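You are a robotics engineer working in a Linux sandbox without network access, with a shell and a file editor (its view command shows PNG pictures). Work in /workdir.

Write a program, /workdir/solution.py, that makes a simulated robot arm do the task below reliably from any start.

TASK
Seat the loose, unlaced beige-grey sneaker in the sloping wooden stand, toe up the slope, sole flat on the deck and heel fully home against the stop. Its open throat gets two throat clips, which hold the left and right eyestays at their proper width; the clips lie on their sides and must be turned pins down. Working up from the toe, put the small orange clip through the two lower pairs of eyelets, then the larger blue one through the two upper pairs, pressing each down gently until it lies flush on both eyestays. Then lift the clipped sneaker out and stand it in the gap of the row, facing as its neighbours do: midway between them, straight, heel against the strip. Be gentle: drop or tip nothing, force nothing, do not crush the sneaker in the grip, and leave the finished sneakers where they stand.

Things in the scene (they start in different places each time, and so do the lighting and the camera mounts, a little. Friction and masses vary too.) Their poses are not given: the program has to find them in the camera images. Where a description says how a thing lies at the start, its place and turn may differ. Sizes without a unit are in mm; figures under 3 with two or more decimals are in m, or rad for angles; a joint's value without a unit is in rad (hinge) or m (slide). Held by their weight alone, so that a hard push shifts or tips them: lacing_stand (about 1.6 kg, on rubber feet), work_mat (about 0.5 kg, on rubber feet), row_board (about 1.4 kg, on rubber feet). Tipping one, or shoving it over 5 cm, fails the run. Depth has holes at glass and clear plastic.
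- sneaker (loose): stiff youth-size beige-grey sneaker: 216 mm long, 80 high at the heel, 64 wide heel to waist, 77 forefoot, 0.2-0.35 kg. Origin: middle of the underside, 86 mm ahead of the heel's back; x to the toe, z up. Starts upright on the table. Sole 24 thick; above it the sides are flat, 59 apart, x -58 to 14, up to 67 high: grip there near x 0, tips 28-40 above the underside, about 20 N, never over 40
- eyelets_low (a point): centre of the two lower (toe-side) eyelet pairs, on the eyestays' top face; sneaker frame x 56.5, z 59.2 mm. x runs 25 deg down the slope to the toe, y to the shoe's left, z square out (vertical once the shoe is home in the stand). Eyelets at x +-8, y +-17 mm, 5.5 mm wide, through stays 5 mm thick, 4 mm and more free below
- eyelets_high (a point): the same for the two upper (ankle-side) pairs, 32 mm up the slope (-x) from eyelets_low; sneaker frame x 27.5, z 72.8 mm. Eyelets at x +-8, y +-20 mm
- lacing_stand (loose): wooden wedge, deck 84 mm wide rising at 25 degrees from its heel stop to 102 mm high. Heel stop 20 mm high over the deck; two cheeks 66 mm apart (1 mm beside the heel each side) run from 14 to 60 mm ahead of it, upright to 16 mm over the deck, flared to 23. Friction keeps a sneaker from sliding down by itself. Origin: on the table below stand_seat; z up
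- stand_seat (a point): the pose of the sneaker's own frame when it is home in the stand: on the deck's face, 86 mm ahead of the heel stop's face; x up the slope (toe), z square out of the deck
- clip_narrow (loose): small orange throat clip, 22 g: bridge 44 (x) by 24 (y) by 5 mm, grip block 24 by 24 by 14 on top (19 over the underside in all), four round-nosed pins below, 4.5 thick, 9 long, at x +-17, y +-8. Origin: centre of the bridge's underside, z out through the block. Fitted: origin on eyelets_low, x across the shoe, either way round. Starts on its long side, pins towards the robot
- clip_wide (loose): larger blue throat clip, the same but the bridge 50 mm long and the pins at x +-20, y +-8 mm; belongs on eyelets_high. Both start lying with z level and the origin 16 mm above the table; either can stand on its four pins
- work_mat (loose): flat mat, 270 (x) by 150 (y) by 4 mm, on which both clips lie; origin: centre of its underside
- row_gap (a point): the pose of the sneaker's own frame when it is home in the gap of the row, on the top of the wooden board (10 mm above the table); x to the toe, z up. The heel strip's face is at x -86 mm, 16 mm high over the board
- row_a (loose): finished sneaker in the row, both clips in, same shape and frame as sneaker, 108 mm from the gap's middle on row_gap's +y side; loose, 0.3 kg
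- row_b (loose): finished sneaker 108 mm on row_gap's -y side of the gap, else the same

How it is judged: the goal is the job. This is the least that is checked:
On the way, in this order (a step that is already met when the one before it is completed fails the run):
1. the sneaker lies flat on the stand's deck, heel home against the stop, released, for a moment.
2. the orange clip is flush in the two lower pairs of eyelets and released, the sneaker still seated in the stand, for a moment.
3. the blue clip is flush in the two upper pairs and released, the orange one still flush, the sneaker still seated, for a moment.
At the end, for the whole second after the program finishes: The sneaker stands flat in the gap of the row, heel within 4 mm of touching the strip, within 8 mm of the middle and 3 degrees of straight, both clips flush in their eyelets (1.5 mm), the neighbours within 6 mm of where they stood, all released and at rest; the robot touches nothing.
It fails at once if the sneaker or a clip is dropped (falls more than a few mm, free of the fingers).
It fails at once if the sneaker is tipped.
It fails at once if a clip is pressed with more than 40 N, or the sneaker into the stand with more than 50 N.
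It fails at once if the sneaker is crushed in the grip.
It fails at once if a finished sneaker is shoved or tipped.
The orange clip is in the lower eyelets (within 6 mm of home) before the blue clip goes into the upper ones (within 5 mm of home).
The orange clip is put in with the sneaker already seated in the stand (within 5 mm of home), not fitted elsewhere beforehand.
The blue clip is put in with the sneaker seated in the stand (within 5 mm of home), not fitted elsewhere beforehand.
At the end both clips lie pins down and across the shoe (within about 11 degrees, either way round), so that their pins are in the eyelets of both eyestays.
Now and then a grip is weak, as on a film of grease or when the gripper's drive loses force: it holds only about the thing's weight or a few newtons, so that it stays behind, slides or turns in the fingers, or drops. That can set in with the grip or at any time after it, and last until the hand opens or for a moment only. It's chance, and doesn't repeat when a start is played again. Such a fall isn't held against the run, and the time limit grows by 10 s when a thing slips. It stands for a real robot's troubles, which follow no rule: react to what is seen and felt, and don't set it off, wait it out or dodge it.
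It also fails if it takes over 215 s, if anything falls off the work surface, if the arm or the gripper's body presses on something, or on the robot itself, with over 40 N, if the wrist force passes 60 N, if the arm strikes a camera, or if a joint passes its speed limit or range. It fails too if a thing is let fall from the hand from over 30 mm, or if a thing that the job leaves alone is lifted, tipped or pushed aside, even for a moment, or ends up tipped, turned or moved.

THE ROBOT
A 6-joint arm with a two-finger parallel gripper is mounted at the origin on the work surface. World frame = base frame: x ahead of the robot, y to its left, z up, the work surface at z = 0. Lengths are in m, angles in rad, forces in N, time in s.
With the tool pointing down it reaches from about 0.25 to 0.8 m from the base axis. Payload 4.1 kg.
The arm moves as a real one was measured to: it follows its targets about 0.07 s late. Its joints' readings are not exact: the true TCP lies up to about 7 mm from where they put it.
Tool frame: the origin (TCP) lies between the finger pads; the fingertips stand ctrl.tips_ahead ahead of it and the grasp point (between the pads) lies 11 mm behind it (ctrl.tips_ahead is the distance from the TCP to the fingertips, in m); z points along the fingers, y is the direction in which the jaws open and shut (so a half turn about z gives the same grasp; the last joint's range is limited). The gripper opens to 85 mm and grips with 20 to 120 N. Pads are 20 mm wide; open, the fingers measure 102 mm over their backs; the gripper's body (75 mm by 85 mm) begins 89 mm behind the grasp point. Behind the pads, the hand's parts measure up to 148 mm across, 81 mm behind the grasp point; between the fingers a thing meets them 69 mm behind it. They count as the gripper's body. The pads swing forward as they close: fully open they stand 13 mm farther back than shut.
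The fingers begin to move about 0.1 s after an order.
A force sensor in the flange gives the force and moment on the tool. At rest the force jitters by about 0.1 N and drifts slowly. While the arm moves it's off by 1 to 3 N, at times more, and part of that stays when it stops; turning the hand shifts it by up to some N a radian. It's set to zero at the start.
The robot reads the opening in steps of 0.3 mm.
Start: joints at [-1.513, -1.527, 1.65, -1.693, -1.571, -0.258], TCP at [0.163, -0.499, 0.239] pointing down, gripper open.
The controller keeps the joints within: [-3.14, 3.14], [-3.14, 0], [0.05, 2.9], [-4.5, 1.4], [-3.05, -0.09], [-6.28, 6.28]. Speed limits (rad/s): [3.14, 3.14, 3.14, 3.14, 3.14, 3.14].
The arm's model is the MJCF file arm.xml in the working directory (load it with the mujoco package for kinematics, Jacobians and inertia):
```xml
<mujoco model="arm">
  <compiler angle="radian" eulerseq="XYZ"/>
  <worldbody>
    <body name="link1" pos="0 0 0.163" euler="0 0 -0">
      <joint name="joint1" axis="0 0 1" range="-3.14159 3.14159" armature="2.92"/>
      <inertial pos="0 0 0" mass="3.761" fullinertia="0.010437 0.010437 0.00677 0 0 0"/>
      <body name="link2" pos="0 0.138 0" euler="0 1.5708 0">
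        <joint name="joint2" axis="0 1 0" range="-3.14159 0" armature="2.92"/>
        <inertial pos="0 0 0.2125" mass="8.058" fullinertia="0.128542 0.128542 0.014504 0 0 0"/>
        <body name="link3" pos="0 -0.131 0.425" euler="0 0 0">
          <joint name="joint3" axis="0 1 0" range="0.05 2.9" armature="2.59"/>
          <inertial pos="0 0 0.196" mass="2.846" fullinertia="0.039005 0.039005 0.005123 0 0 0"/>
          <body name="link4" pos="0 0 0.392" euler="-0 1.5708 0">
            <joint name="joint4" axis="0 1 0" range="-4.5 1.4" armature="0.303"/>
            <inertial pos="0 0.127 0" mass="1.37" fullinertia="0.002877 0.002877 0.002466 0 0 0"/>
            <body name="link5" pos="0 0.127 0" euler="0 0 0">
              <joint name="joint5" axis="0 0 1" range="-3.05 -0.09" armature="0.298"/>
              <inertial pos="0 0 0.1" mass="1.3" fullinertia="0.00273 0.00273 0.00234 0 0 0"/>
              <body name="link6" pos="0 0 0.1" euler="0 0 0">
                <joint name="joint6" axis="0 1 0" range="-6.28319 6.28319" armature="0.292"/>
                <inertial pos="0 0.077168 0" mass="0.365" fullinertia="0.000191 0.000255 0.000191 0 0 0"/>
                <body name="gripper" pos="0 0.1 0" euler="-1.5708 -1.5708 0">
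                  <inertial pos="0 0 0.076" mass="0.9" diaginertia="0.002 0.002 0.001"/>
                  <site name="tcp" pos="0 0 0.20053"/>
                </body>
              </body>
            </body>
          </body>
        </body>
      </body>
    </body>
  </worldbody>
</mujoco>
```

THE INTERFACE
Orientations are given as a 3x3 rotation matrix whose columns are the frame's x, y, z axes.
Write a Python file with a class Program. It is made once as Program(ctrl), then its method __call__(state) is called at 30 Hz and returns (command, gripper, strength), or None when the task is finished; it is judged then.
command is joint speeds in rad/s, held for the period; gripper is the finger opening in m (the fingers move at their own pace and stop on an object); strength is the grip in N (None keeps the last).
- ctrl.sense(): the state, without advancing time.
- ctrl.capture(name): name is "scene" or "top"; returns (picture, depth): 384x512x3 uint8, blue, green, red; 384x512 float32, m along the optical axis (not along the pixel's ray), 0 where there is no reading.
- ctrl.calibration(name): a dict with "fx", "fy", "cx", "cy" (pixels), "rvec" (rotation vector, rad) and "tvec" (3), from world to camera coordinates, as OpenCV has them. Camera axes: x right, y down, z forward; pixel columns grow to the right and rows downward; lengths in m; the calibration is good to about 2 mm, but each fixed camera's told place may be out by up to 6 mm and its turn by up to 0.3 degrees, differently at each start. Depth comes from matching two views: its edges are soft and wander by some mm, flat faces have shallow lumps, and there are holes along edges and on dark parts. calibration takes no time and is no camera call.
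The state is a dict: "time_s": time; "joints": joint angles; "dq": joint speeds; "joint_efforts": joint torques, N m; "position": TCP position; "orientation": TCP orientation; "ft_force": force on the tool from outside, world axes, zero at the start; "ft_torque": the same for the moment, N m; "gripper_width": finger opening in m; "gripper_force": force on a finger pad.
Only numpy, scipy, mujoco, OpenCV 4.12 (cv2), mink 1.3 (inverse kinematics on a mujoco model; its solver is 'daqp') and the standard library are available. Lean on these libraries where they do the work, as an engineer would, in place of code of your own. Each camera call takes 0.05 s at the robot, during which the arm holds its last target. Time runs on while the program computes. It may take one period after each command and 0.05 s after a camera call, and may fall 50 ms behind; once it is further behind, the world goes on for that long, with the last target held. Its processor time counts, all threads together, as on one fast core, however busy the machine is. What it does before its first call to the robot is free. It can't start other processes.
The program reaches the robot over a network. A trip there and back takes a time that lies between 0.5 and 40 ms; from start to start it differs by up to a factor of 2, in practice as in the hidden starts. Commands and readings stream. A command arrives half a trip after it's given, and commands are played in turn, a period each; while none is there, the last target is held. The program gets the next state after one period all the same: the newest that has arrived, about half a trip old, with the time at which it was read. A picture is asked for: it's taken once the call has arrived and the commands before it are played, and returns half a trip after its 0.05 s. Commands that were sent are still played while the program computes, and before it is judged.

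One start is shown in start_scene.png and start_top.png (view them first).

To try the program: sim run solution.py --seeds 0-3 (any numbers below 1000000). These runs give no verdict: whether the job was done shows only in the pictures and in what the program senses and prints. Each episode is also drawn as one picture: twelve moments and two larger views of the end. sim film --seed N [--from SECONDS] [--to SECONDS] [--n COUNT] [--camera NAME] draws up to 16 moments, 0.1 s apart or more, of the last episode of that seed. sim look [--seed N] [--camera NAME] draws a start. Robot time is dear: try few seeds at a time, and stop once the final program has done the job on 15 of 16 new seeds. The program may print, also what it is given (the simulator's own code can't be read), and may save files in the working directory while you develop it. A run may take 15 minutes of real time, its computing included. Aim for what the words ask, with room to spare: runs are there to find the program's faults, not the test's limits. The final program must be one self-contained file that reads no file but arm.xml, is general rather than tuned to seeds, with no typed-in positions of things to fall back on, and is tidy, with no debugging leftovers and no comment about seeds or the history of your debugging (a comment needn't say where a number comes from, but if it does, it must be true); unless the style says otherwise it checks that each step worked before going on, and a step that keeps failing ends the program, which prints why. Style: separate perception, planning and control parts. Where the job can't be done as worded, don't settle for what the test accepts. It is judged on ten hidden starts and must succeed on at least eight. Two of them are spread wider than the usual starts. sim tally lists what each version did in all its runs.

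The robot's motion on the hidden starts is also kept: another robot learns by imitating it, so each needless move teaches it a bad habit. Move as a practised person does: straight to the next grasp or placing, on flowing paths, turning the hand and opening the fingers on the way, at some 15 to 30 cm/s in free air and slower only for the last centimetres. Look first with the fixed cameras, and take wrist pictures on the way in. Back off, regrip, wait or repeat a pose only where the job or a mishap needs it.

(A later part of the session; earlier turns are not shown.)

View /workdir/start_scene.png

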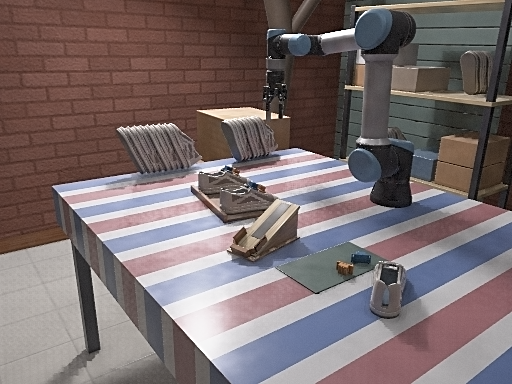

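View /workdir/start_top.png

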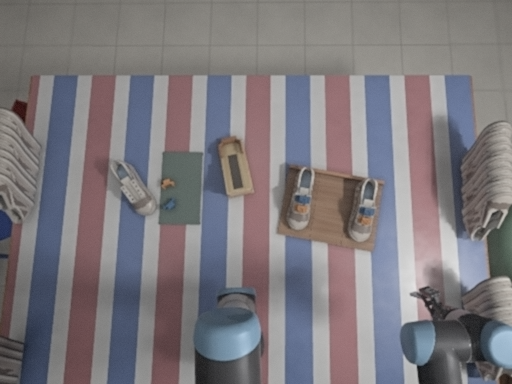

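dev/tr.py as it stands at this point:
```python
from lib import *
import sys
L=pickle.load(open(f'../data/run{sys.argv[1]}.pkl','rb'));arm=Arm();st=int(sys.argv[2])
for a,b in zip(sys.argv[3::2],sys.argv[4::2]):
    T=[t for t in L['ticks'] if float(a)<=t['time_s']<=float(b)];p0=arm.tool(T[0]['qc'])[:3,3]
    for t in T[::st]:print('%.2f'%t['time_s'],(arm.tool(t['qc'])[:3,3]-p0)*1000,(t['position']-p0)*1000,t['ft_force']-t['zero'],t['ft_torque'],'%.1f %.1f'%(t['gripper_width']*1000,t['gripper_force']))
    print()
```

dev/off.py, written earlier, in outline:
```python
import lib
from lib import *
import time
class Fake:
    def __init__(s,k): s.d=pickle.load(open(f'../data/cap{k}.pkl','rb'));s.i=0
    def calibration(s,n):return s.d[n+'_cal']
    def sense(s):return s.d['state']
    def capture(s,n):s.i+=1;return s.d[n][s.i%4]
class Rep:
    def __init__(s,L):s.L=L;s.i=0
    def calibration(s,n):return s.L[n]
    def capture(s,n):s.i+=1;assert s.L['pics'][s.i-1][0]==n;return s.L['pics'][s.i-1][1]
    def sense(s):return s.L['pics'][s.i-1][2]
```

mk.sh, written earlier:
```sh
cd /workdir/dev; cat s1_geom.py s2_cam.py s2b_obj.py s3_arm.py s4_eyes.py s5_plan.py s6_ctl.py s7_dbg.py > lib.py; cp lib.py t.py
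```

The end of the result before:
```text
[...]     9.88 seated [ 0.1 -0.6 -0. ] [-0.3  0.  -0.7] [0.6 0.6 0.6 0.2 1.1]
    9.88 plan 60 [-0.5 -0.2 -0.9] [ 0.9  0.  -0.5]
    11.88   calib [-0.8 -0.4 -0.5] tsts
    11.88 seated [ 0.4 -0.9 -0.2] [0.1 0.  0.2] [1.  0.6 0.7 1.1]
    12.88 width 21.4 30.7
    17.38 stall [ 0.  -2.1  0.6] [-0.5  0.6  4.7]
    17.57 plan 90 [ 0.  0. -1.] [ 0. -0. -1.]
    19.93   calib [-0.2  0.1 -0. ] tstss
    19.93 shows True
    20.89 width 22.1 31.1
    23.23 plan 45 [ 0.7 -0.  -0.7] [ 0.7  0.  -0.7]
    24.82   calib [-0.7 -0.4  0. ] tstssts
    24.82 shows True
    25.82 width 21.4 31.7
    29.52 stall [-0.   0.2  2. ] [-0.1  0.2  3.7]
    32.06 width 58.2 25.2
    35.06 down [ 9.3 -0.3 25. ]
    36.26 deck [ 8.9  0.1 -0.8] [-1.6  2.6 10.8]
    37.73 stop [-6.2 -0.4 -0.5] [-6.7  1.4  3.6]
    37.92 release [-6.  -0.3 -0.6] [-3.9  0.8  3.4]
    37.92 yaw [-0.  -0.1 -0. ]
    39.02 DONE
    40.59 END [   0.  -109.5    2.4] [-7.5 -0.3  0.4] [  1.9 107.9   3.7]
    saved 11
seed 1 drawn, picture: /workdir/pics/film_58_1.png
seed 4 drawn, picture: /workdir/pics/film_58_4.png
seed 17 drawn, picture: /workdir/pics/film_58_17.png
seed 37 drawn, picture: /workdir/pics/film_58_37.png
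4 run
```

```bash
cd /workdir/dev; python tr.py 12 2 25.9 27.4; python tr.py 12 10 27.4 32; cat > ev.py <<'E'
from off import *
import sys
tiles=[]
for k in sys.argv[1:]:
    L=pickle.load(open(f'../data/run{k}.pkl','rb'));c=Camera(L['top'],1);c.level(L['pics'][0][1][1]);im=np.mean([L['pics'][i][1][0] for i in(-2,-3)],0)
    for z in(0,.045):
        a,b=np.mgrid[-.125:.175:.0007,-.2:.2:.0007];uv=np.float32(c.project(apply(L['gap'],np.dstack([a,b,0*a+z]))));t=cv2.remap(np.float32(im),uv[...,0],uv[...,1],cv2.INTER_CUBIC);t=np.uint8((t*1.5).clip(0,255))
        for y in(-.108,0,.108):t[::4,int((y+.2)/.0007+.5)]=(0,0,255)
        t[int(.039/.0007),::4]=(0,255,0);tiles.append(t)
tiles+=[tiles[0]*0]*(-len(tiles)%4)
cv2.imwrite('/tmp/a.png',np.vstack([np.hstack(tiles[i:i+4]) for i in range(0,len(tiles),4)]))
E
python ev.py 9 10 11 12; python - <<'E'
import pickle,cv2,numpy as np
L=pickle.load(open('../data/run12.pkl','rb'));T=[]
for n,(im,d),st in L['pics']:
    if 33<st['time_s']<47 and n=='scene':T.append(cv2.resize(im[150:270,200:340],None,fx=4,fy=4,interpolation=2))
cv2.imwrite('/tmp/b.png',np.hstack(T))
E
```

View /tmp/a.png

View /tmp/b.png

```text
25.90 [0. 0. 0.] [ 0.1 -0.1  0.2] [ 0.5 -0.7  1.9] [-0.1 -0.6  0. ] 57.9 25.2
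25.97 [ 0.2 -0.   0.5] [ 0.1 -0.1  0.2] [ 0.6 -0.5  2.1] [-0.1 -0.6  0. ] 57.9 25.3
26.03 [ 0.9 -0.1  2.3] [ 0.1 -0.1  0.4] [-0.5  0.1 -2.7] [-0.  -0.9 -0. ] 57.9 24.7
26.10 [ 2.3 -0.4  6.2] [ 0.4 -0.1  1.4] [-0.8  0.2 -2.1] [-0.  -0.8 -0. ] 57.9 24.1
26.17 [ 4.3 -0.7 11.5] [ 1.5 -0.2  4.5] [-0.   0.8 -1.6] [ 0.  -0.8 -0. ] 58.6 10.7
26.23 [ 6.1 -1.  16.3] [ 3.4 -0.6  9.3] [-0.9  0.3 -1.5] [ 0.  -0.8 -0. ] 58.6 9.3
26.30 [ 6.5 -1.1 17.5] [ 5.5 -0.9 14.6] [-0.2  0.4 -0.6] [ 0.  -0.8 -0. ] 58.6 8.1
26.37 [ 6.5 -1.1 17.5] [ 6.6 -1.1 17.2] [-1.   0.5 -1.1] [ 0.  -0.8 -0. ] 58.6 9.0
26.43 [ 5.7 -1.  15.4] [ 6.7 -1.1 17.5] [1.1 0.1 1.8] [ 0.1 -0.7 -0. ] 58.2 11.0
26.50 [ 5.  -0.8 13.5] [ 6.2 -1.  16.3] [ 0.3 -0.1  1.8] [ 0.  -0.8 -0. ] 58.2 11.3
26.57 [ 4.7 -0.8 12.5] [ 5.4 -0.9 14.4] [ 1.3 -0.5  2.4] [ 0.  -0.8 -0. ] 58.2 11.9
26.63 [ 4.4 -0.7 11.9] [ 4.8 -0.8 12.9] [ 1.4 -0.   2.2] [ 0.  -0.8 -0. ] 58.2 12.4
26.70 [ 4.2 -0.7 11.4] [ 4.6 -0.8 12.2] [ 1.4 -0.1  2.4] [ 0.1 -0.7 -0. ] 58.2 12.6
26.77 [ 4.1 -0.7 11.1] [ 4.4 -0.7 11.6] [1.5 0.  2.2] [ 0.1 -0.8 -0. ] 58.2 12.8
26.83 [ 4.1 -0.7 11. ] [ 4.3 -0.7 11.4] [1.3 0.2 2.5] [ 0.1 -0.7 -0. ] 58.2 12.9
26.90 [ 4.  -0.7 10.8] [ 4.2 -0.7 11.2] [1.1 0.3 2.8] [ 0.1 -0.7 -0. ] 58.2 13.0
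26.97 [ 3.9 -0.7 10.5] [ 4.1 -0.7 10.9] [1.3 0.2 2.3] [ 0.1 -0.8 -0. ] 58.2 12.9
27.03 [ 3.8 -0.6 10.3] [ 4.  -0.7 10.7] [1.1 0.4 2.5] [ 0.1 -0.8 -0. ] 58.6 11.3
27.10 [ 3.8 -0.6 10.2] [ 3.9 -0.7 10.5] [1.2 0.4 2.6] [ 0.1 -0.8 -0. ] 58.6 11.2
27.17 [ 3.7 -0.6 10. ] [ 3.9 -0.6 10.3] [1.4 0.5 2.6] [ 0.1 -0.8 -0. ] 58.6 11.2
27.23 [ 3.7 -0.6  9.9] [ 3.8 -0.6 10.2] [1.4 0.4 2.8] [ 0.1 -0.8 -0. ] 58.6 11.2
27.30 [ 3.7 -0.6  9.9] [ 3.8 -0.6 10.1] [1.4 0.3 2.8] [ 0.1 -0.8 -0. ] 58.6 11.2
27.37 [ 3.6 -0.6  9.8] [ 3.8 -0.6 10. ] [1.6 0.5 2.9] [ 0.1 -0.8 -0. ] 58.6 11.2

27.40 [0. 0. 0.] [ 0.1 -0.   0.2] [1.4 0.4 2.8] [ 0.1 -0.8 -0. ] 58.6 11.2
27.73 [-0.2  0.  -0.4] [-0.   0.  -0.2] [1.6 0.2 2.9] [ 0.1 -0.8 -0. ] 58.6 11.2
28.07 [-0.3  0.1 -0.8] [-0.2  0.1 -0.6] [1.5 0.1 2.9] [ 0.1 -0.8 -0. ] 58.6 11.2
28.40 [-0.5  0.1 -1.3] [-0.4  0.1 -1.1] [ 1.6 -0.4  2.9] [ 0.  -0.8 -0. ] 58.6 11.2
28.73 [-0.7  0.1 -1.7] [-0.5  0.1 -1.5] [ 1.5 -0.6  2.8] [ 0.  -0.8 -0. ] 58.6 11.2
29.07 [-0.8  0.1 -2.2] [-0.7  0.1 -2. ] [ 1.5 -0.1  2.5] [ 0.  -0.8 -0. ] 58.6 11.2
29.40 [-1.   0.2 -2.7] [-0.9  0.2 -2.5] [ 1.5 -0.1  2.4] [ 0.  -0.8 -0. ] 58.6 11.2
29.73 [-1.9  0.3 -5.2] [-1.5  0.3 -4.1] [ 1.4 -0.6  1.7] [ 0.  -0.8 -0. ] 58.6 11.2
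30.07 [-2.5  0.4 -6.7] [-2.3  0.4 -6.3] [ 1.4 -0.3  2.3] [ 0.  -0.8 -0. ] 58.6 11.2
30.40 [-3.   0.5 -8. ] [-2.7  0.5 -7.4] [1.7 0.1 1.8] [ 0.1 -0.8 -0. ] 58.6 11.2
30.73 [-3.6  0.6 -9.4] [-3.3  0.6 -9. ] [1.7 0.7 2.2] [ 0.1 -0.8 -0. ] 58.6 11.2
31.07 [-3.6  0.6 -9.5] [-3.6  0.6 -9.5] [1.2 0.2 1. ] [ 0.  -0.8 -0. ] 81.9 0.0
31.40 [ 3.9 -0.7  7.5] [ 0.4 -0.1 -0.4] [ 0.5 -0.7  0.1] [ 0.  -0.8 -0. ] 85.1 0.0
31.73 [16.8 -2.8 36.7] [13.2 -2.2 28.5] [ 0.1 -0.1  0.5] [ 0.  -0.8 -0. ] 85.1 0.0
```

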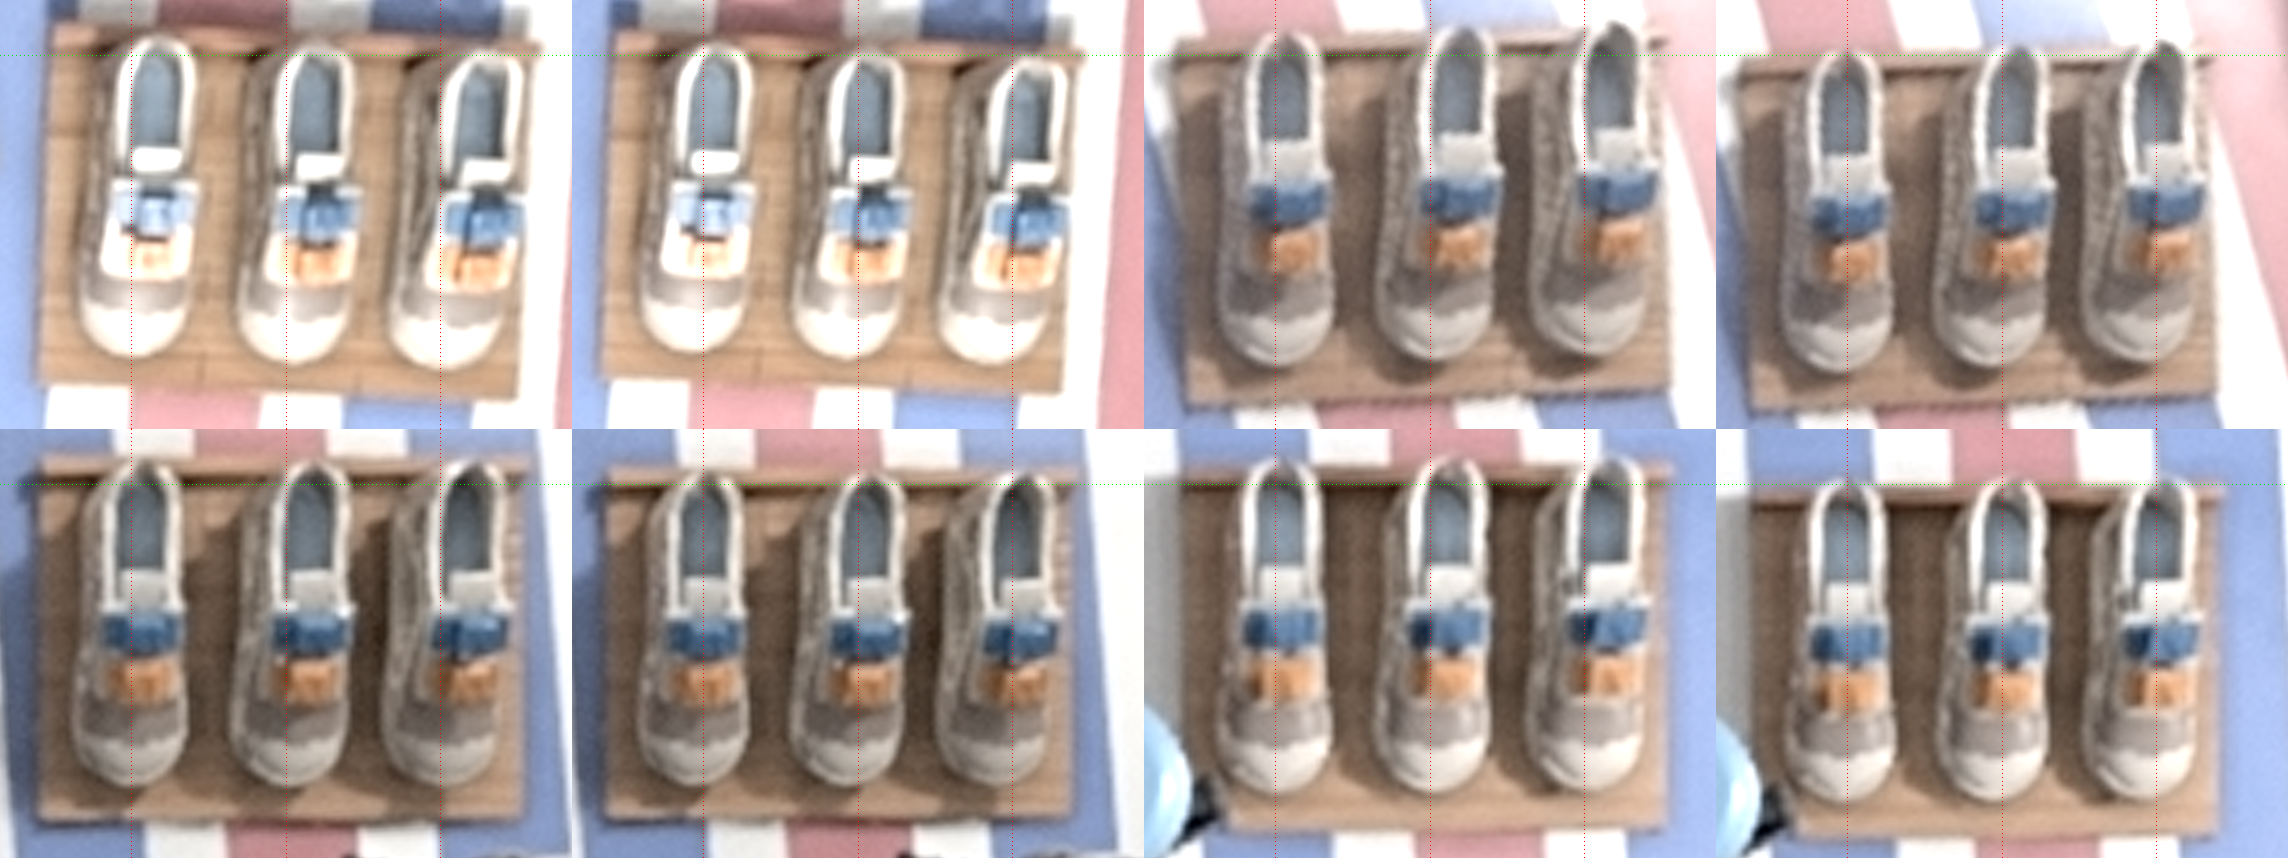

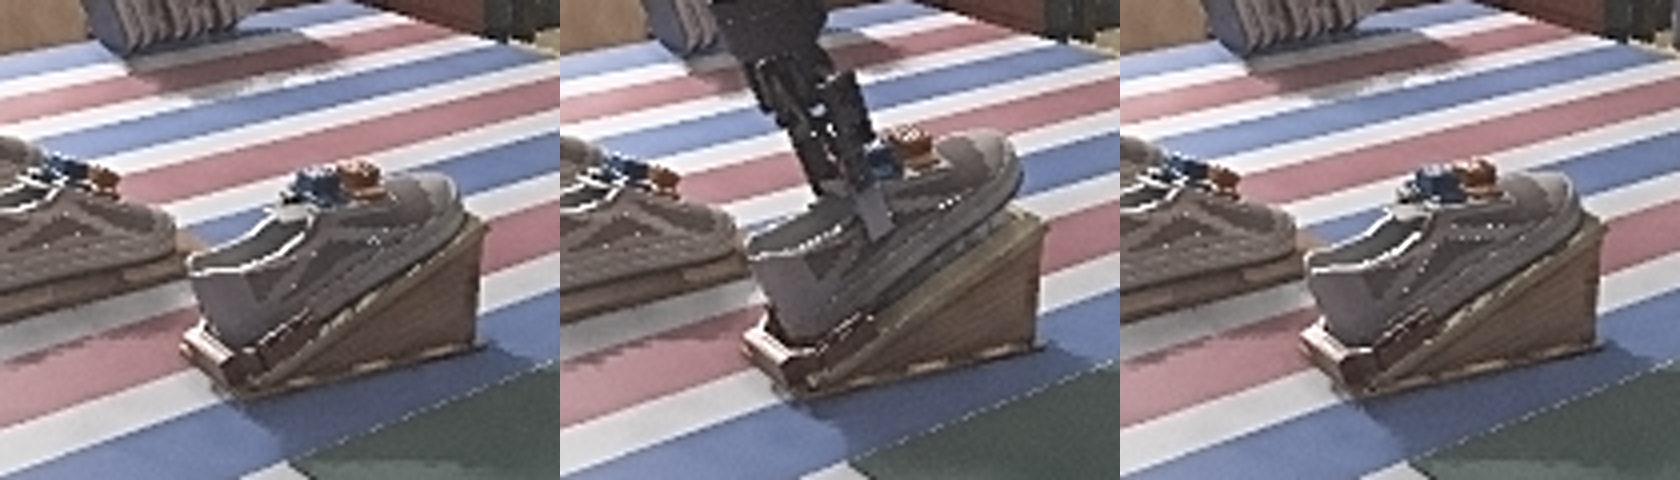

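```bash
cd /workdir/dev; wc -l s*.py; cat mk.sh; cat s1_geom.py s2_cam.py
```

```bash
cd /workdir/dev; cat s2b_obj.py s3_arm.py s3b_world.py
```

```bash
cd /workdir/dev; cat s4_eyes.py s5_plan.py
```

```bash
cd /workdir/dev; cat s6_ctl.py
```

```bash
cd /workdir/dev; cat s7_dbg.py off.py tr.py pv.py ev.py; ls . data | head -120; cd ..; sim tally
```

```text
  187 s1_geom.py
  145 s2_cam.py
  249 s2b_obj.py
   56 s3_arm.py
   64 s3b_world.py
  247 s4_eyes.py
  273 s5_plan.py
  532 s6_ctl.py
   48 s7_dbg.py
 1801 total
cd /workdir/dev; cat s1_geom.py s2_cam.py s2b_obj.py s3_arm.py s3b_world.py s4_eyes.py s5_plan.py s6_ctl.py s7_dbg.py > lib.py; cp lib.py t.py
"""Seat a sneaker in the lacing stand, fit its two throat clips and stand it in the row.

The file has four parts: the shapes of things, perception (camera models, object poses,
hand-eye calibration), planning (grasps and paths) and control (motions, feeling for contact,
and the job's steps with their checks).  Poses are 4x4 matrices, lengths are in metres.
"""
import copy
import functools
import itertools
import os
from collections import Counter, deque, namedtuple
from dataclasses import dataclass

import cv2
import mujoco
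import numpy as np
from scipy import ndimage
from scipy.interpolate import BSpline, CubicSpline, RegularGridInterpolator
from scipy.optimize import least_squares
from scipy.spatial.transform import Rotation

cv2.setNumThreads(1)

DT = 1 / 30
MM = 1e-3
DEG = np.pi / 180
X, Y, Z = np.eye(3)


class StepFailed(Exception):
    """A step of the job could not be done; the message says why."""


# ======================================================================================
# Shapes
# ======================================================================================

def pose(position=(0, 0, 0), rotvec=(0, 0, 0)):
    T = np.eye(4)
    T[:3, :3] = cv2.Rodrigues(np.asarray(rotvec, float))[0]
    T[:3, 3] = position
    return T


def inverse(T):
    return np.linalg.inv(T)


def apply(T, points):
    return np.asarray(points) @ T[:3, :3].T + T[:3, 3]


def shifted(T, offset):
    """T moved by a world vector."""
    return pose(offset) @ T


def rotvec_of(T):
    return Rotation.from_matrix(T[:3, :3]).as_rotvec()


def heading(T):
    return np.arctan2(T[1, 0], T[0, 0])


def planar(x, y, yaw, z=0.0):
    return pose((x, y, z), yaw * Z)


def box(x, y, z):
    """Corners of a box given as three (low, high) ranges in mm."""
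    return np.array(list(itertools.product(x, y, z)), float) * MM


SLOPE = 25 * DEG
HEEL_X = -86 * MM
STAND_TO_SEAT = pose((0, 0, 49.3 * MM), -24.6 * DEG * Y)     # as measured by sight and touch
BOARD_TOP = 10 * MM
MAT_TOP = 4 * MM
PIN_LENGTH = 9 * MM
BLOCK_WIDTH = 24 * MM
SNEAKER_WIDTH = 59 * MM
ROW_PITCH = 108 * MM


@dataclass(eq=False)
class Clip:
    name: str
    half_length: float      # mm
    pin_x: float            # mm
    home: np.ndarray        # its fitted pose in the sneaker's frame


ACROSS = pose(rotvec=90 * DEG * Z)
ORANGE = Clip("orange", 22, 17, pose((56.5 * MM, 0, 59.2 * MM), SLOPE * Y) @ ACROSS)
BLUE = Clip("blue", 25, 20, pose((27.5 * MM, 0, 72.8 * MM), SLOPE * Y) @ ACROSS)


HALF_TURN = pose(rotvec=np.pi * Z)

# The ways a clip rests on a plane, with its middle over the plane's origin.
ON_SIDE = pose((-7 * MM, 0, 12 * MM)) @ ACROSS @ pose(rotvec=90 * DEG * X)
ON_PINS = pose(PIN_LENGTH * Z)
ON_BLOCK = pose(19 * MM * Z, np.pi * X)


def clip_boxes(clip):
    bridge = box((-clip.half_length, clip.half_length), (-12, 12), (0, 5))
    block = box((-12, 12), (-12, 12), (5, 19))
    pins = [box((x - 2, x + 2), (y - 2, y + 2), (-8.5, 0))
            for x in (-clip.pin_x, clip.pin_x) for y in (-8, 8)]
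    return [bridge, block] + pins


def ring(radius, z, n=20):
    a = np.arange(n) * 2 * np.pi / n
    return np.c_[radius * np.cos(a), radius * np.sin(a), np.full(n, z)]


def finger_swing(width):
    """Place (y, z in mm) of the inner link's far pin relative to its pivot."""
    y = 37 - (85.4 - width / MM) / 2
    return np.array([y, np.sqrt(57.5 ** 2 - y ** 2)])


def tip_reach(width):
    """How far the fingertips stand ahead of the TCP at an opening."""
    return (finger_swing(width)[1] - 49.2) * MM


def hand_parts(width):
    """The gripper as convex point sets in the tool frame: (black parts, grey pads)."""
    def pin(at, radius, half_x):
        circle = ring(radius, 0, 10)[:, :2] + at
        return np.vstack([np.c_[np.full(10, x), circle] for x in (-half_x, half_x)]) * MM

    swing = finger_swing(width)
    turn = np.arctan2(37, 44) - np.arctan2(*swing)
    inner_pivot, outer_pivot = np.array([13.2, -128.8]), np.array([30.6, -134.8])
    inner_end = inner_pivot + swing
    outer_end = inner_end + (18, -6.5)
    knuckle = outer_pivot + pose(rotvec=turn * Z)[:2, :2] @ (30.5, -2.5)
    y, z = inner_end
    finger = [np.r_[pin(inner_pivot, 5, 18.5), pin(inner_end, 5, 12)],
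              np.r_[pin(outer_pivot, 3.5, 6.5), pin(knuckle, 3.5, 6.5)],
              np.r_[pin(knuckle, 6, 11), pin(outer_end, 6, 11)],
              np.r_[pin(inner_end, 6, 6.5), pin(outer_end, 6, 6.5)],
              box((-6.5, 6.5), (y - 2, y + 5), (z, z + 35))]
    pad = box((-10, 10), (y - 7.5, y - 0.5), (z + 7, z + 79.6))
    shoulders = box((-8, 8), (-41.5, 41.5), (-132,))
    body = [np.r_[ring(35.5, -200), ring(35.5, -155)] * MM,
            np.r_[ring(31, -155) * MM, shoulders],
            np.r_[shoulders, box((-8, 8), (-17, 17), (-100,))]]
    mirror = (1, -1, 1)
    return body + finger + [part * mirror for part in finger], [pad, pad * mirror]


def rectangle(x, y, z):
    """The four edges of a level rectangle given in mm."""
    corners = box(x, y, (z,))[[0, 1, 3, 2]]
    return [(corners[i], corners[(i + 1) % 4]) for i in range(4)]


TAPE_EDGES = [apply(STAND_TO_SEAT, edge) for edge in rectangle((-30, 120), (-16, 16), 0)]
DECK_EDGES = [apply(STAND_TO_SEAT, edge) for edge in rectangle((-15, 130), (-42, 42), 0)[1:]]
MAT_EDGES = rectangle((-135, 135), (-75, 75), 0)
OVER_MAT = box((-145, 145), (-85, 85), (0, 25))
MAT_INSIDE = box((-129, 129), (-69, 69), (0,))


def sneaker_distance_field():
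    """Signed distance to the sneaker's surface, as a function of points in its frame."""
    step, low = 2.5, np.array([-130.0, -80.0, -40.0])
    x, y, z = np.meshgrid(*[np.arange(a, b, step) for a, b in zip(low, (175, 82, 125))], indexing="ij")
    half = np.interp(x, [-86, -82, -72, -55, 20, 70, 95, 112, 124, 130], [0, 15, 26, 32, 32, 38.5, 36, 29, 17, 0])
    top = np.interp(x, [-86, -72, -50, -15, -8, 12, 78, 100, 120, 130], [80, 78, 67, 67, 76, 78, 48, 41, 34, 24])
    shoulder = np.interp(x, [20, 80], [0, 14]) * (y / (half + 1)) ** 2
    upper = (abs(y) < half - 2.5) & (z < top - shoulder)
    opening = (x < -10) & (abs(y) < half - 10) & (z > 30)
    solid = (z > 0) & (((abs(y) < half) & (z < 24)) | (upper & ~opening))
    field = ndimage.distance_transform_edt(~solid) - ndimage.distance_transform_edt(solid)
    field = (field - 0.5 * np.sign(field)) * step * MM
    return lambda points: ndimage.map_coordinates(field, ((points / MM - low) / step).T, order=1, mode="nearest")


sneaker_distance = sneaker_distance_field()
EYELETS = np.vstack([apply(clip.home, box((-clip.pin_x, clip.pin_x), (-8, 8), (0,))) for clip in (ORANGE, BLUE)])


# ======================================================================================
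# Perception
# ======================================================================================

Picture = namedtuple("Picture", "colour depth")
SUPERSAMPLE = 4
HUE_BLUR = 1.85     # pixels; the cameras resolve hue less well than brightness


class Camera:
    """A pinhole camera; T takes camera coordinates to the world."""

    def __init__(self, calibration, blur):
        self.focal = np.array([calibration["fx"], calibration["fy"]])
        self.centre = np.array([calibration["cx"], calibration["cy"]])
        self.T = inverse(pose(calibration["tvec"], calibration["rvec"]))
        self.blur = blur
        v, u = np.mgrid[:384, :512]
        self.rays = np.dstack([(np.dstack([u, v]) - self.centre) / self.focal, np.ones(u.shape)])

    @property
    def eye(self):
        return self.T[:3, 3]

    def project(self, points, T=None):
        T = self.T if T is None else T
        local = (points - T[:3, 3]) @ T[:3, :3]
        return local[..., :2] / local[..., 2:] * self.focal + self.centre

    def cloud(self, depth):
        return apply(self.T, self.rays * depth[..., None])

    def on_plane(self, pixel, z, plane=np.eye(4)):
        """Where a pixel's ray is at height z in a plane's frame, in that frame."""
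        T = inverse(plane) @ self.T
        ray = T[:3, :3] @ np.r_[(pixel - self.centre) / self.focal, 1]
        return T[:3, 3] + ray * (z - T[2, 3]) / ray[2]

    def covers(self, parts):
        """Mask of the pixels that some convex parts cover."""
        mask = np.zeros((384, 512), np.uint8)
        for points in parts:
            cv2.fillConvexPoly(mask, cv2.convexHull(np.int32(self.project(points).round())), 1)
        return mask > 0

    def hides(self, parts, points):
        """Which of some points lie behind any of the parts, or out of the picture."""
        u, v = (self.project(points).round().astype(int) + 1).clip(0, (513, 385)).T
        return np.pad(self.covers(parts), 1, constant_values=True)[v, u]

    def moved(self, change):
        """The camera's pose after a small shift and a small turn about its own centre."""
        T = pose(rotvec=change[3:]) @ self.T
        T[:3, 3] = self.eye + change[:3]
        return T

    def level(self, depth):
        """Correct the camera's tilt and height so that the table lies at z = 0."""
        points = self.cloud(depth)[::2, ::2].reshape(-1, 3)
        points = points[within_reach(points) & (abs(points[:, 2]) < 0.02)]
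        A = np.c_[points[:, :2] - self.eye[:2], np.ones(len(points))]
        keep = np.ones(len(points), bool)
        for _ in range(6):
            plane = np.linalg.lstsq(A[keep], points[keep, 2], rcond=None)[0]
            error = A @ plane - points[:, 2]
            keep = abs(error) < 2.2 * error[keep].std()
        self.T = self.moved(np.array([0, 0, -plane[2], -plane[1], plane[0], 0]))


def within_reach(points):
    radius = np.hypot(points[..., 0], points[..., 1])
    return (points[..., 0] > 0.12) & (radius > 0.2) & (radius < 0.92) & (abs(points[..., 1]) < 0.72)


class Window:
    """A rectangle of a camera's picture, into which convex parts can be drawn."""

    def __init__(self, camera, points, margin):
        pixels = camera.project(points)
        self.camera = camera
        self.low = np.clip(np.floor(pixels.min(0)).astype(int) - margin, 0, (510, 382))
        self.high = np.clip(np.ceil(pixels.max(0)).astype(int) + margin, self.low + 2, (512, 384))
        self.size = tuple(int(n) for n in self.high - self.low)

    def cut(self, image):
        return image[self.low[1]:self.high[1], self.low[0]:self.high[0]]

    def draw(self, parts, labels, blur=None):
        """Share of each pixel that each label covers; parts are (points, label), far to near."""
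        canvas = np.zeros((self.size[1] * SUPERSAMPLE, self.size[0] * SUPERSAMPLE), np.uint8)
        for points, label in parts:
            pixels = (self.camera.project(points) - self.low + 0.5) * SUPERSAMPLE - 0.5
            hull = cv2.convexHull(np.round(pixels * 16).astype(np.int32))
            cv2.fillConvexPoly(canvas, hull, label, cv2.LINE_8, 4)
        layers = [cv2.resize(np.float32(canvas == label), self.size, interpolation=cv2.INTER_AREA)
                  for label in labels]
        return np.dstack([cv2.GaussianBlur(layer, (0, 0), blur or self.camera.blur) for layer in layers])

    def draw_sorted(self, parts, labels):
        eye = self.camera.eye
        return self.draw(sorted(parts, key=lambda part: -np.linalg.norm(part[0].mean(0) - eye)), labels)


def gradients(image):
    return np.dstack([cv2.Scharr(image, cv2.CV_32F, 1, 0), cv2.Scharr(image, cv2.CV_32F, 0, 1)]) / 32


def find_hand(camera, colour, background, tool, width, hiding, reach=7):
    """Match the black gripper's outline.  Returns its shift in pixels from where it was
    expected and the square root of that shift's information matrix, or None."""
    black, pads = hand_parts(width)
    black, pads = [apply(tool, p) for p in black], [apply(tool, p) for p in pads]
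    window = Window(camera, np.vstack(black), reach + 3)
    if min(window.size) < 2 * reach + 8:
        return None
    cover = window.draw_sorted([(p, 1) for p in black] + [(p, 2) for p in pads], [1])[..., 0]
    hidden = window.draw([(p, 1) for p in hiding], [1])[..., 0] > 0.01
    model = (gradients(cover) * ~hidden[..., None])[reach:-reach, reach:-reach]

    now, before = np.float32(window.cut(colour)), np.float32(window.cut(background))
    towards_black = np.median(now[cover > 0.9], axis=0) - before
    contrast = (towards_black ** 2).sum(2)
    blackness = np.clip(((now - before) * towards_black).sum(2) / (contrast + 50), -0.1, 1.15)
    trust = cv2.erode(contrast / (contrast + 45 ** 2), np.ones((3, 3)))
    seen = gradients(np.float32(blackness)) * trust[..., None]

    score = cv2.matchTemplate(np.float32(seen), np.float32(model), cv2.TM_CCORR)
    _, best, _, (u, v) = cv2.minMaxLoc(score)
    energy = (model ** 2).sum()
    if not (0 < u < 2 * reach and 0 < v < 2 * reach) or energy < 14 or best < 0.25 * energy:
        return None
    s = score[v - 1:v + 2, u - 1:u + 2]
    cross = (s[0, 2] + s[2, 0] - s[0, 0] - s[2, 2]) / 4
    curvature = np.array([[2 * s[1, 1] - s[1, 0] - s[1, 2], cross],
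                          [cross, 2 * s[1, 1] - s[0, 1] - s[2, 1]]], float)
    values, vectors = np.linalg.eigh(curvature)
    if values[0] <= 0:
        return None
    slope = np.array([s[1, 2] - s[1, 0], s[2, 1] - s[0, 1]]) / 2
    shift = np.array([u, v]) - reach + np.linalg.solve(curvature, slope)
    sigma = np.sqrt(0.15 ** 2 + 0.4 / values)
    find_hand.dbg = (best / energy, energy, values, window, cover, hidden, best)
    return shift, (vectors / sigma).T
```

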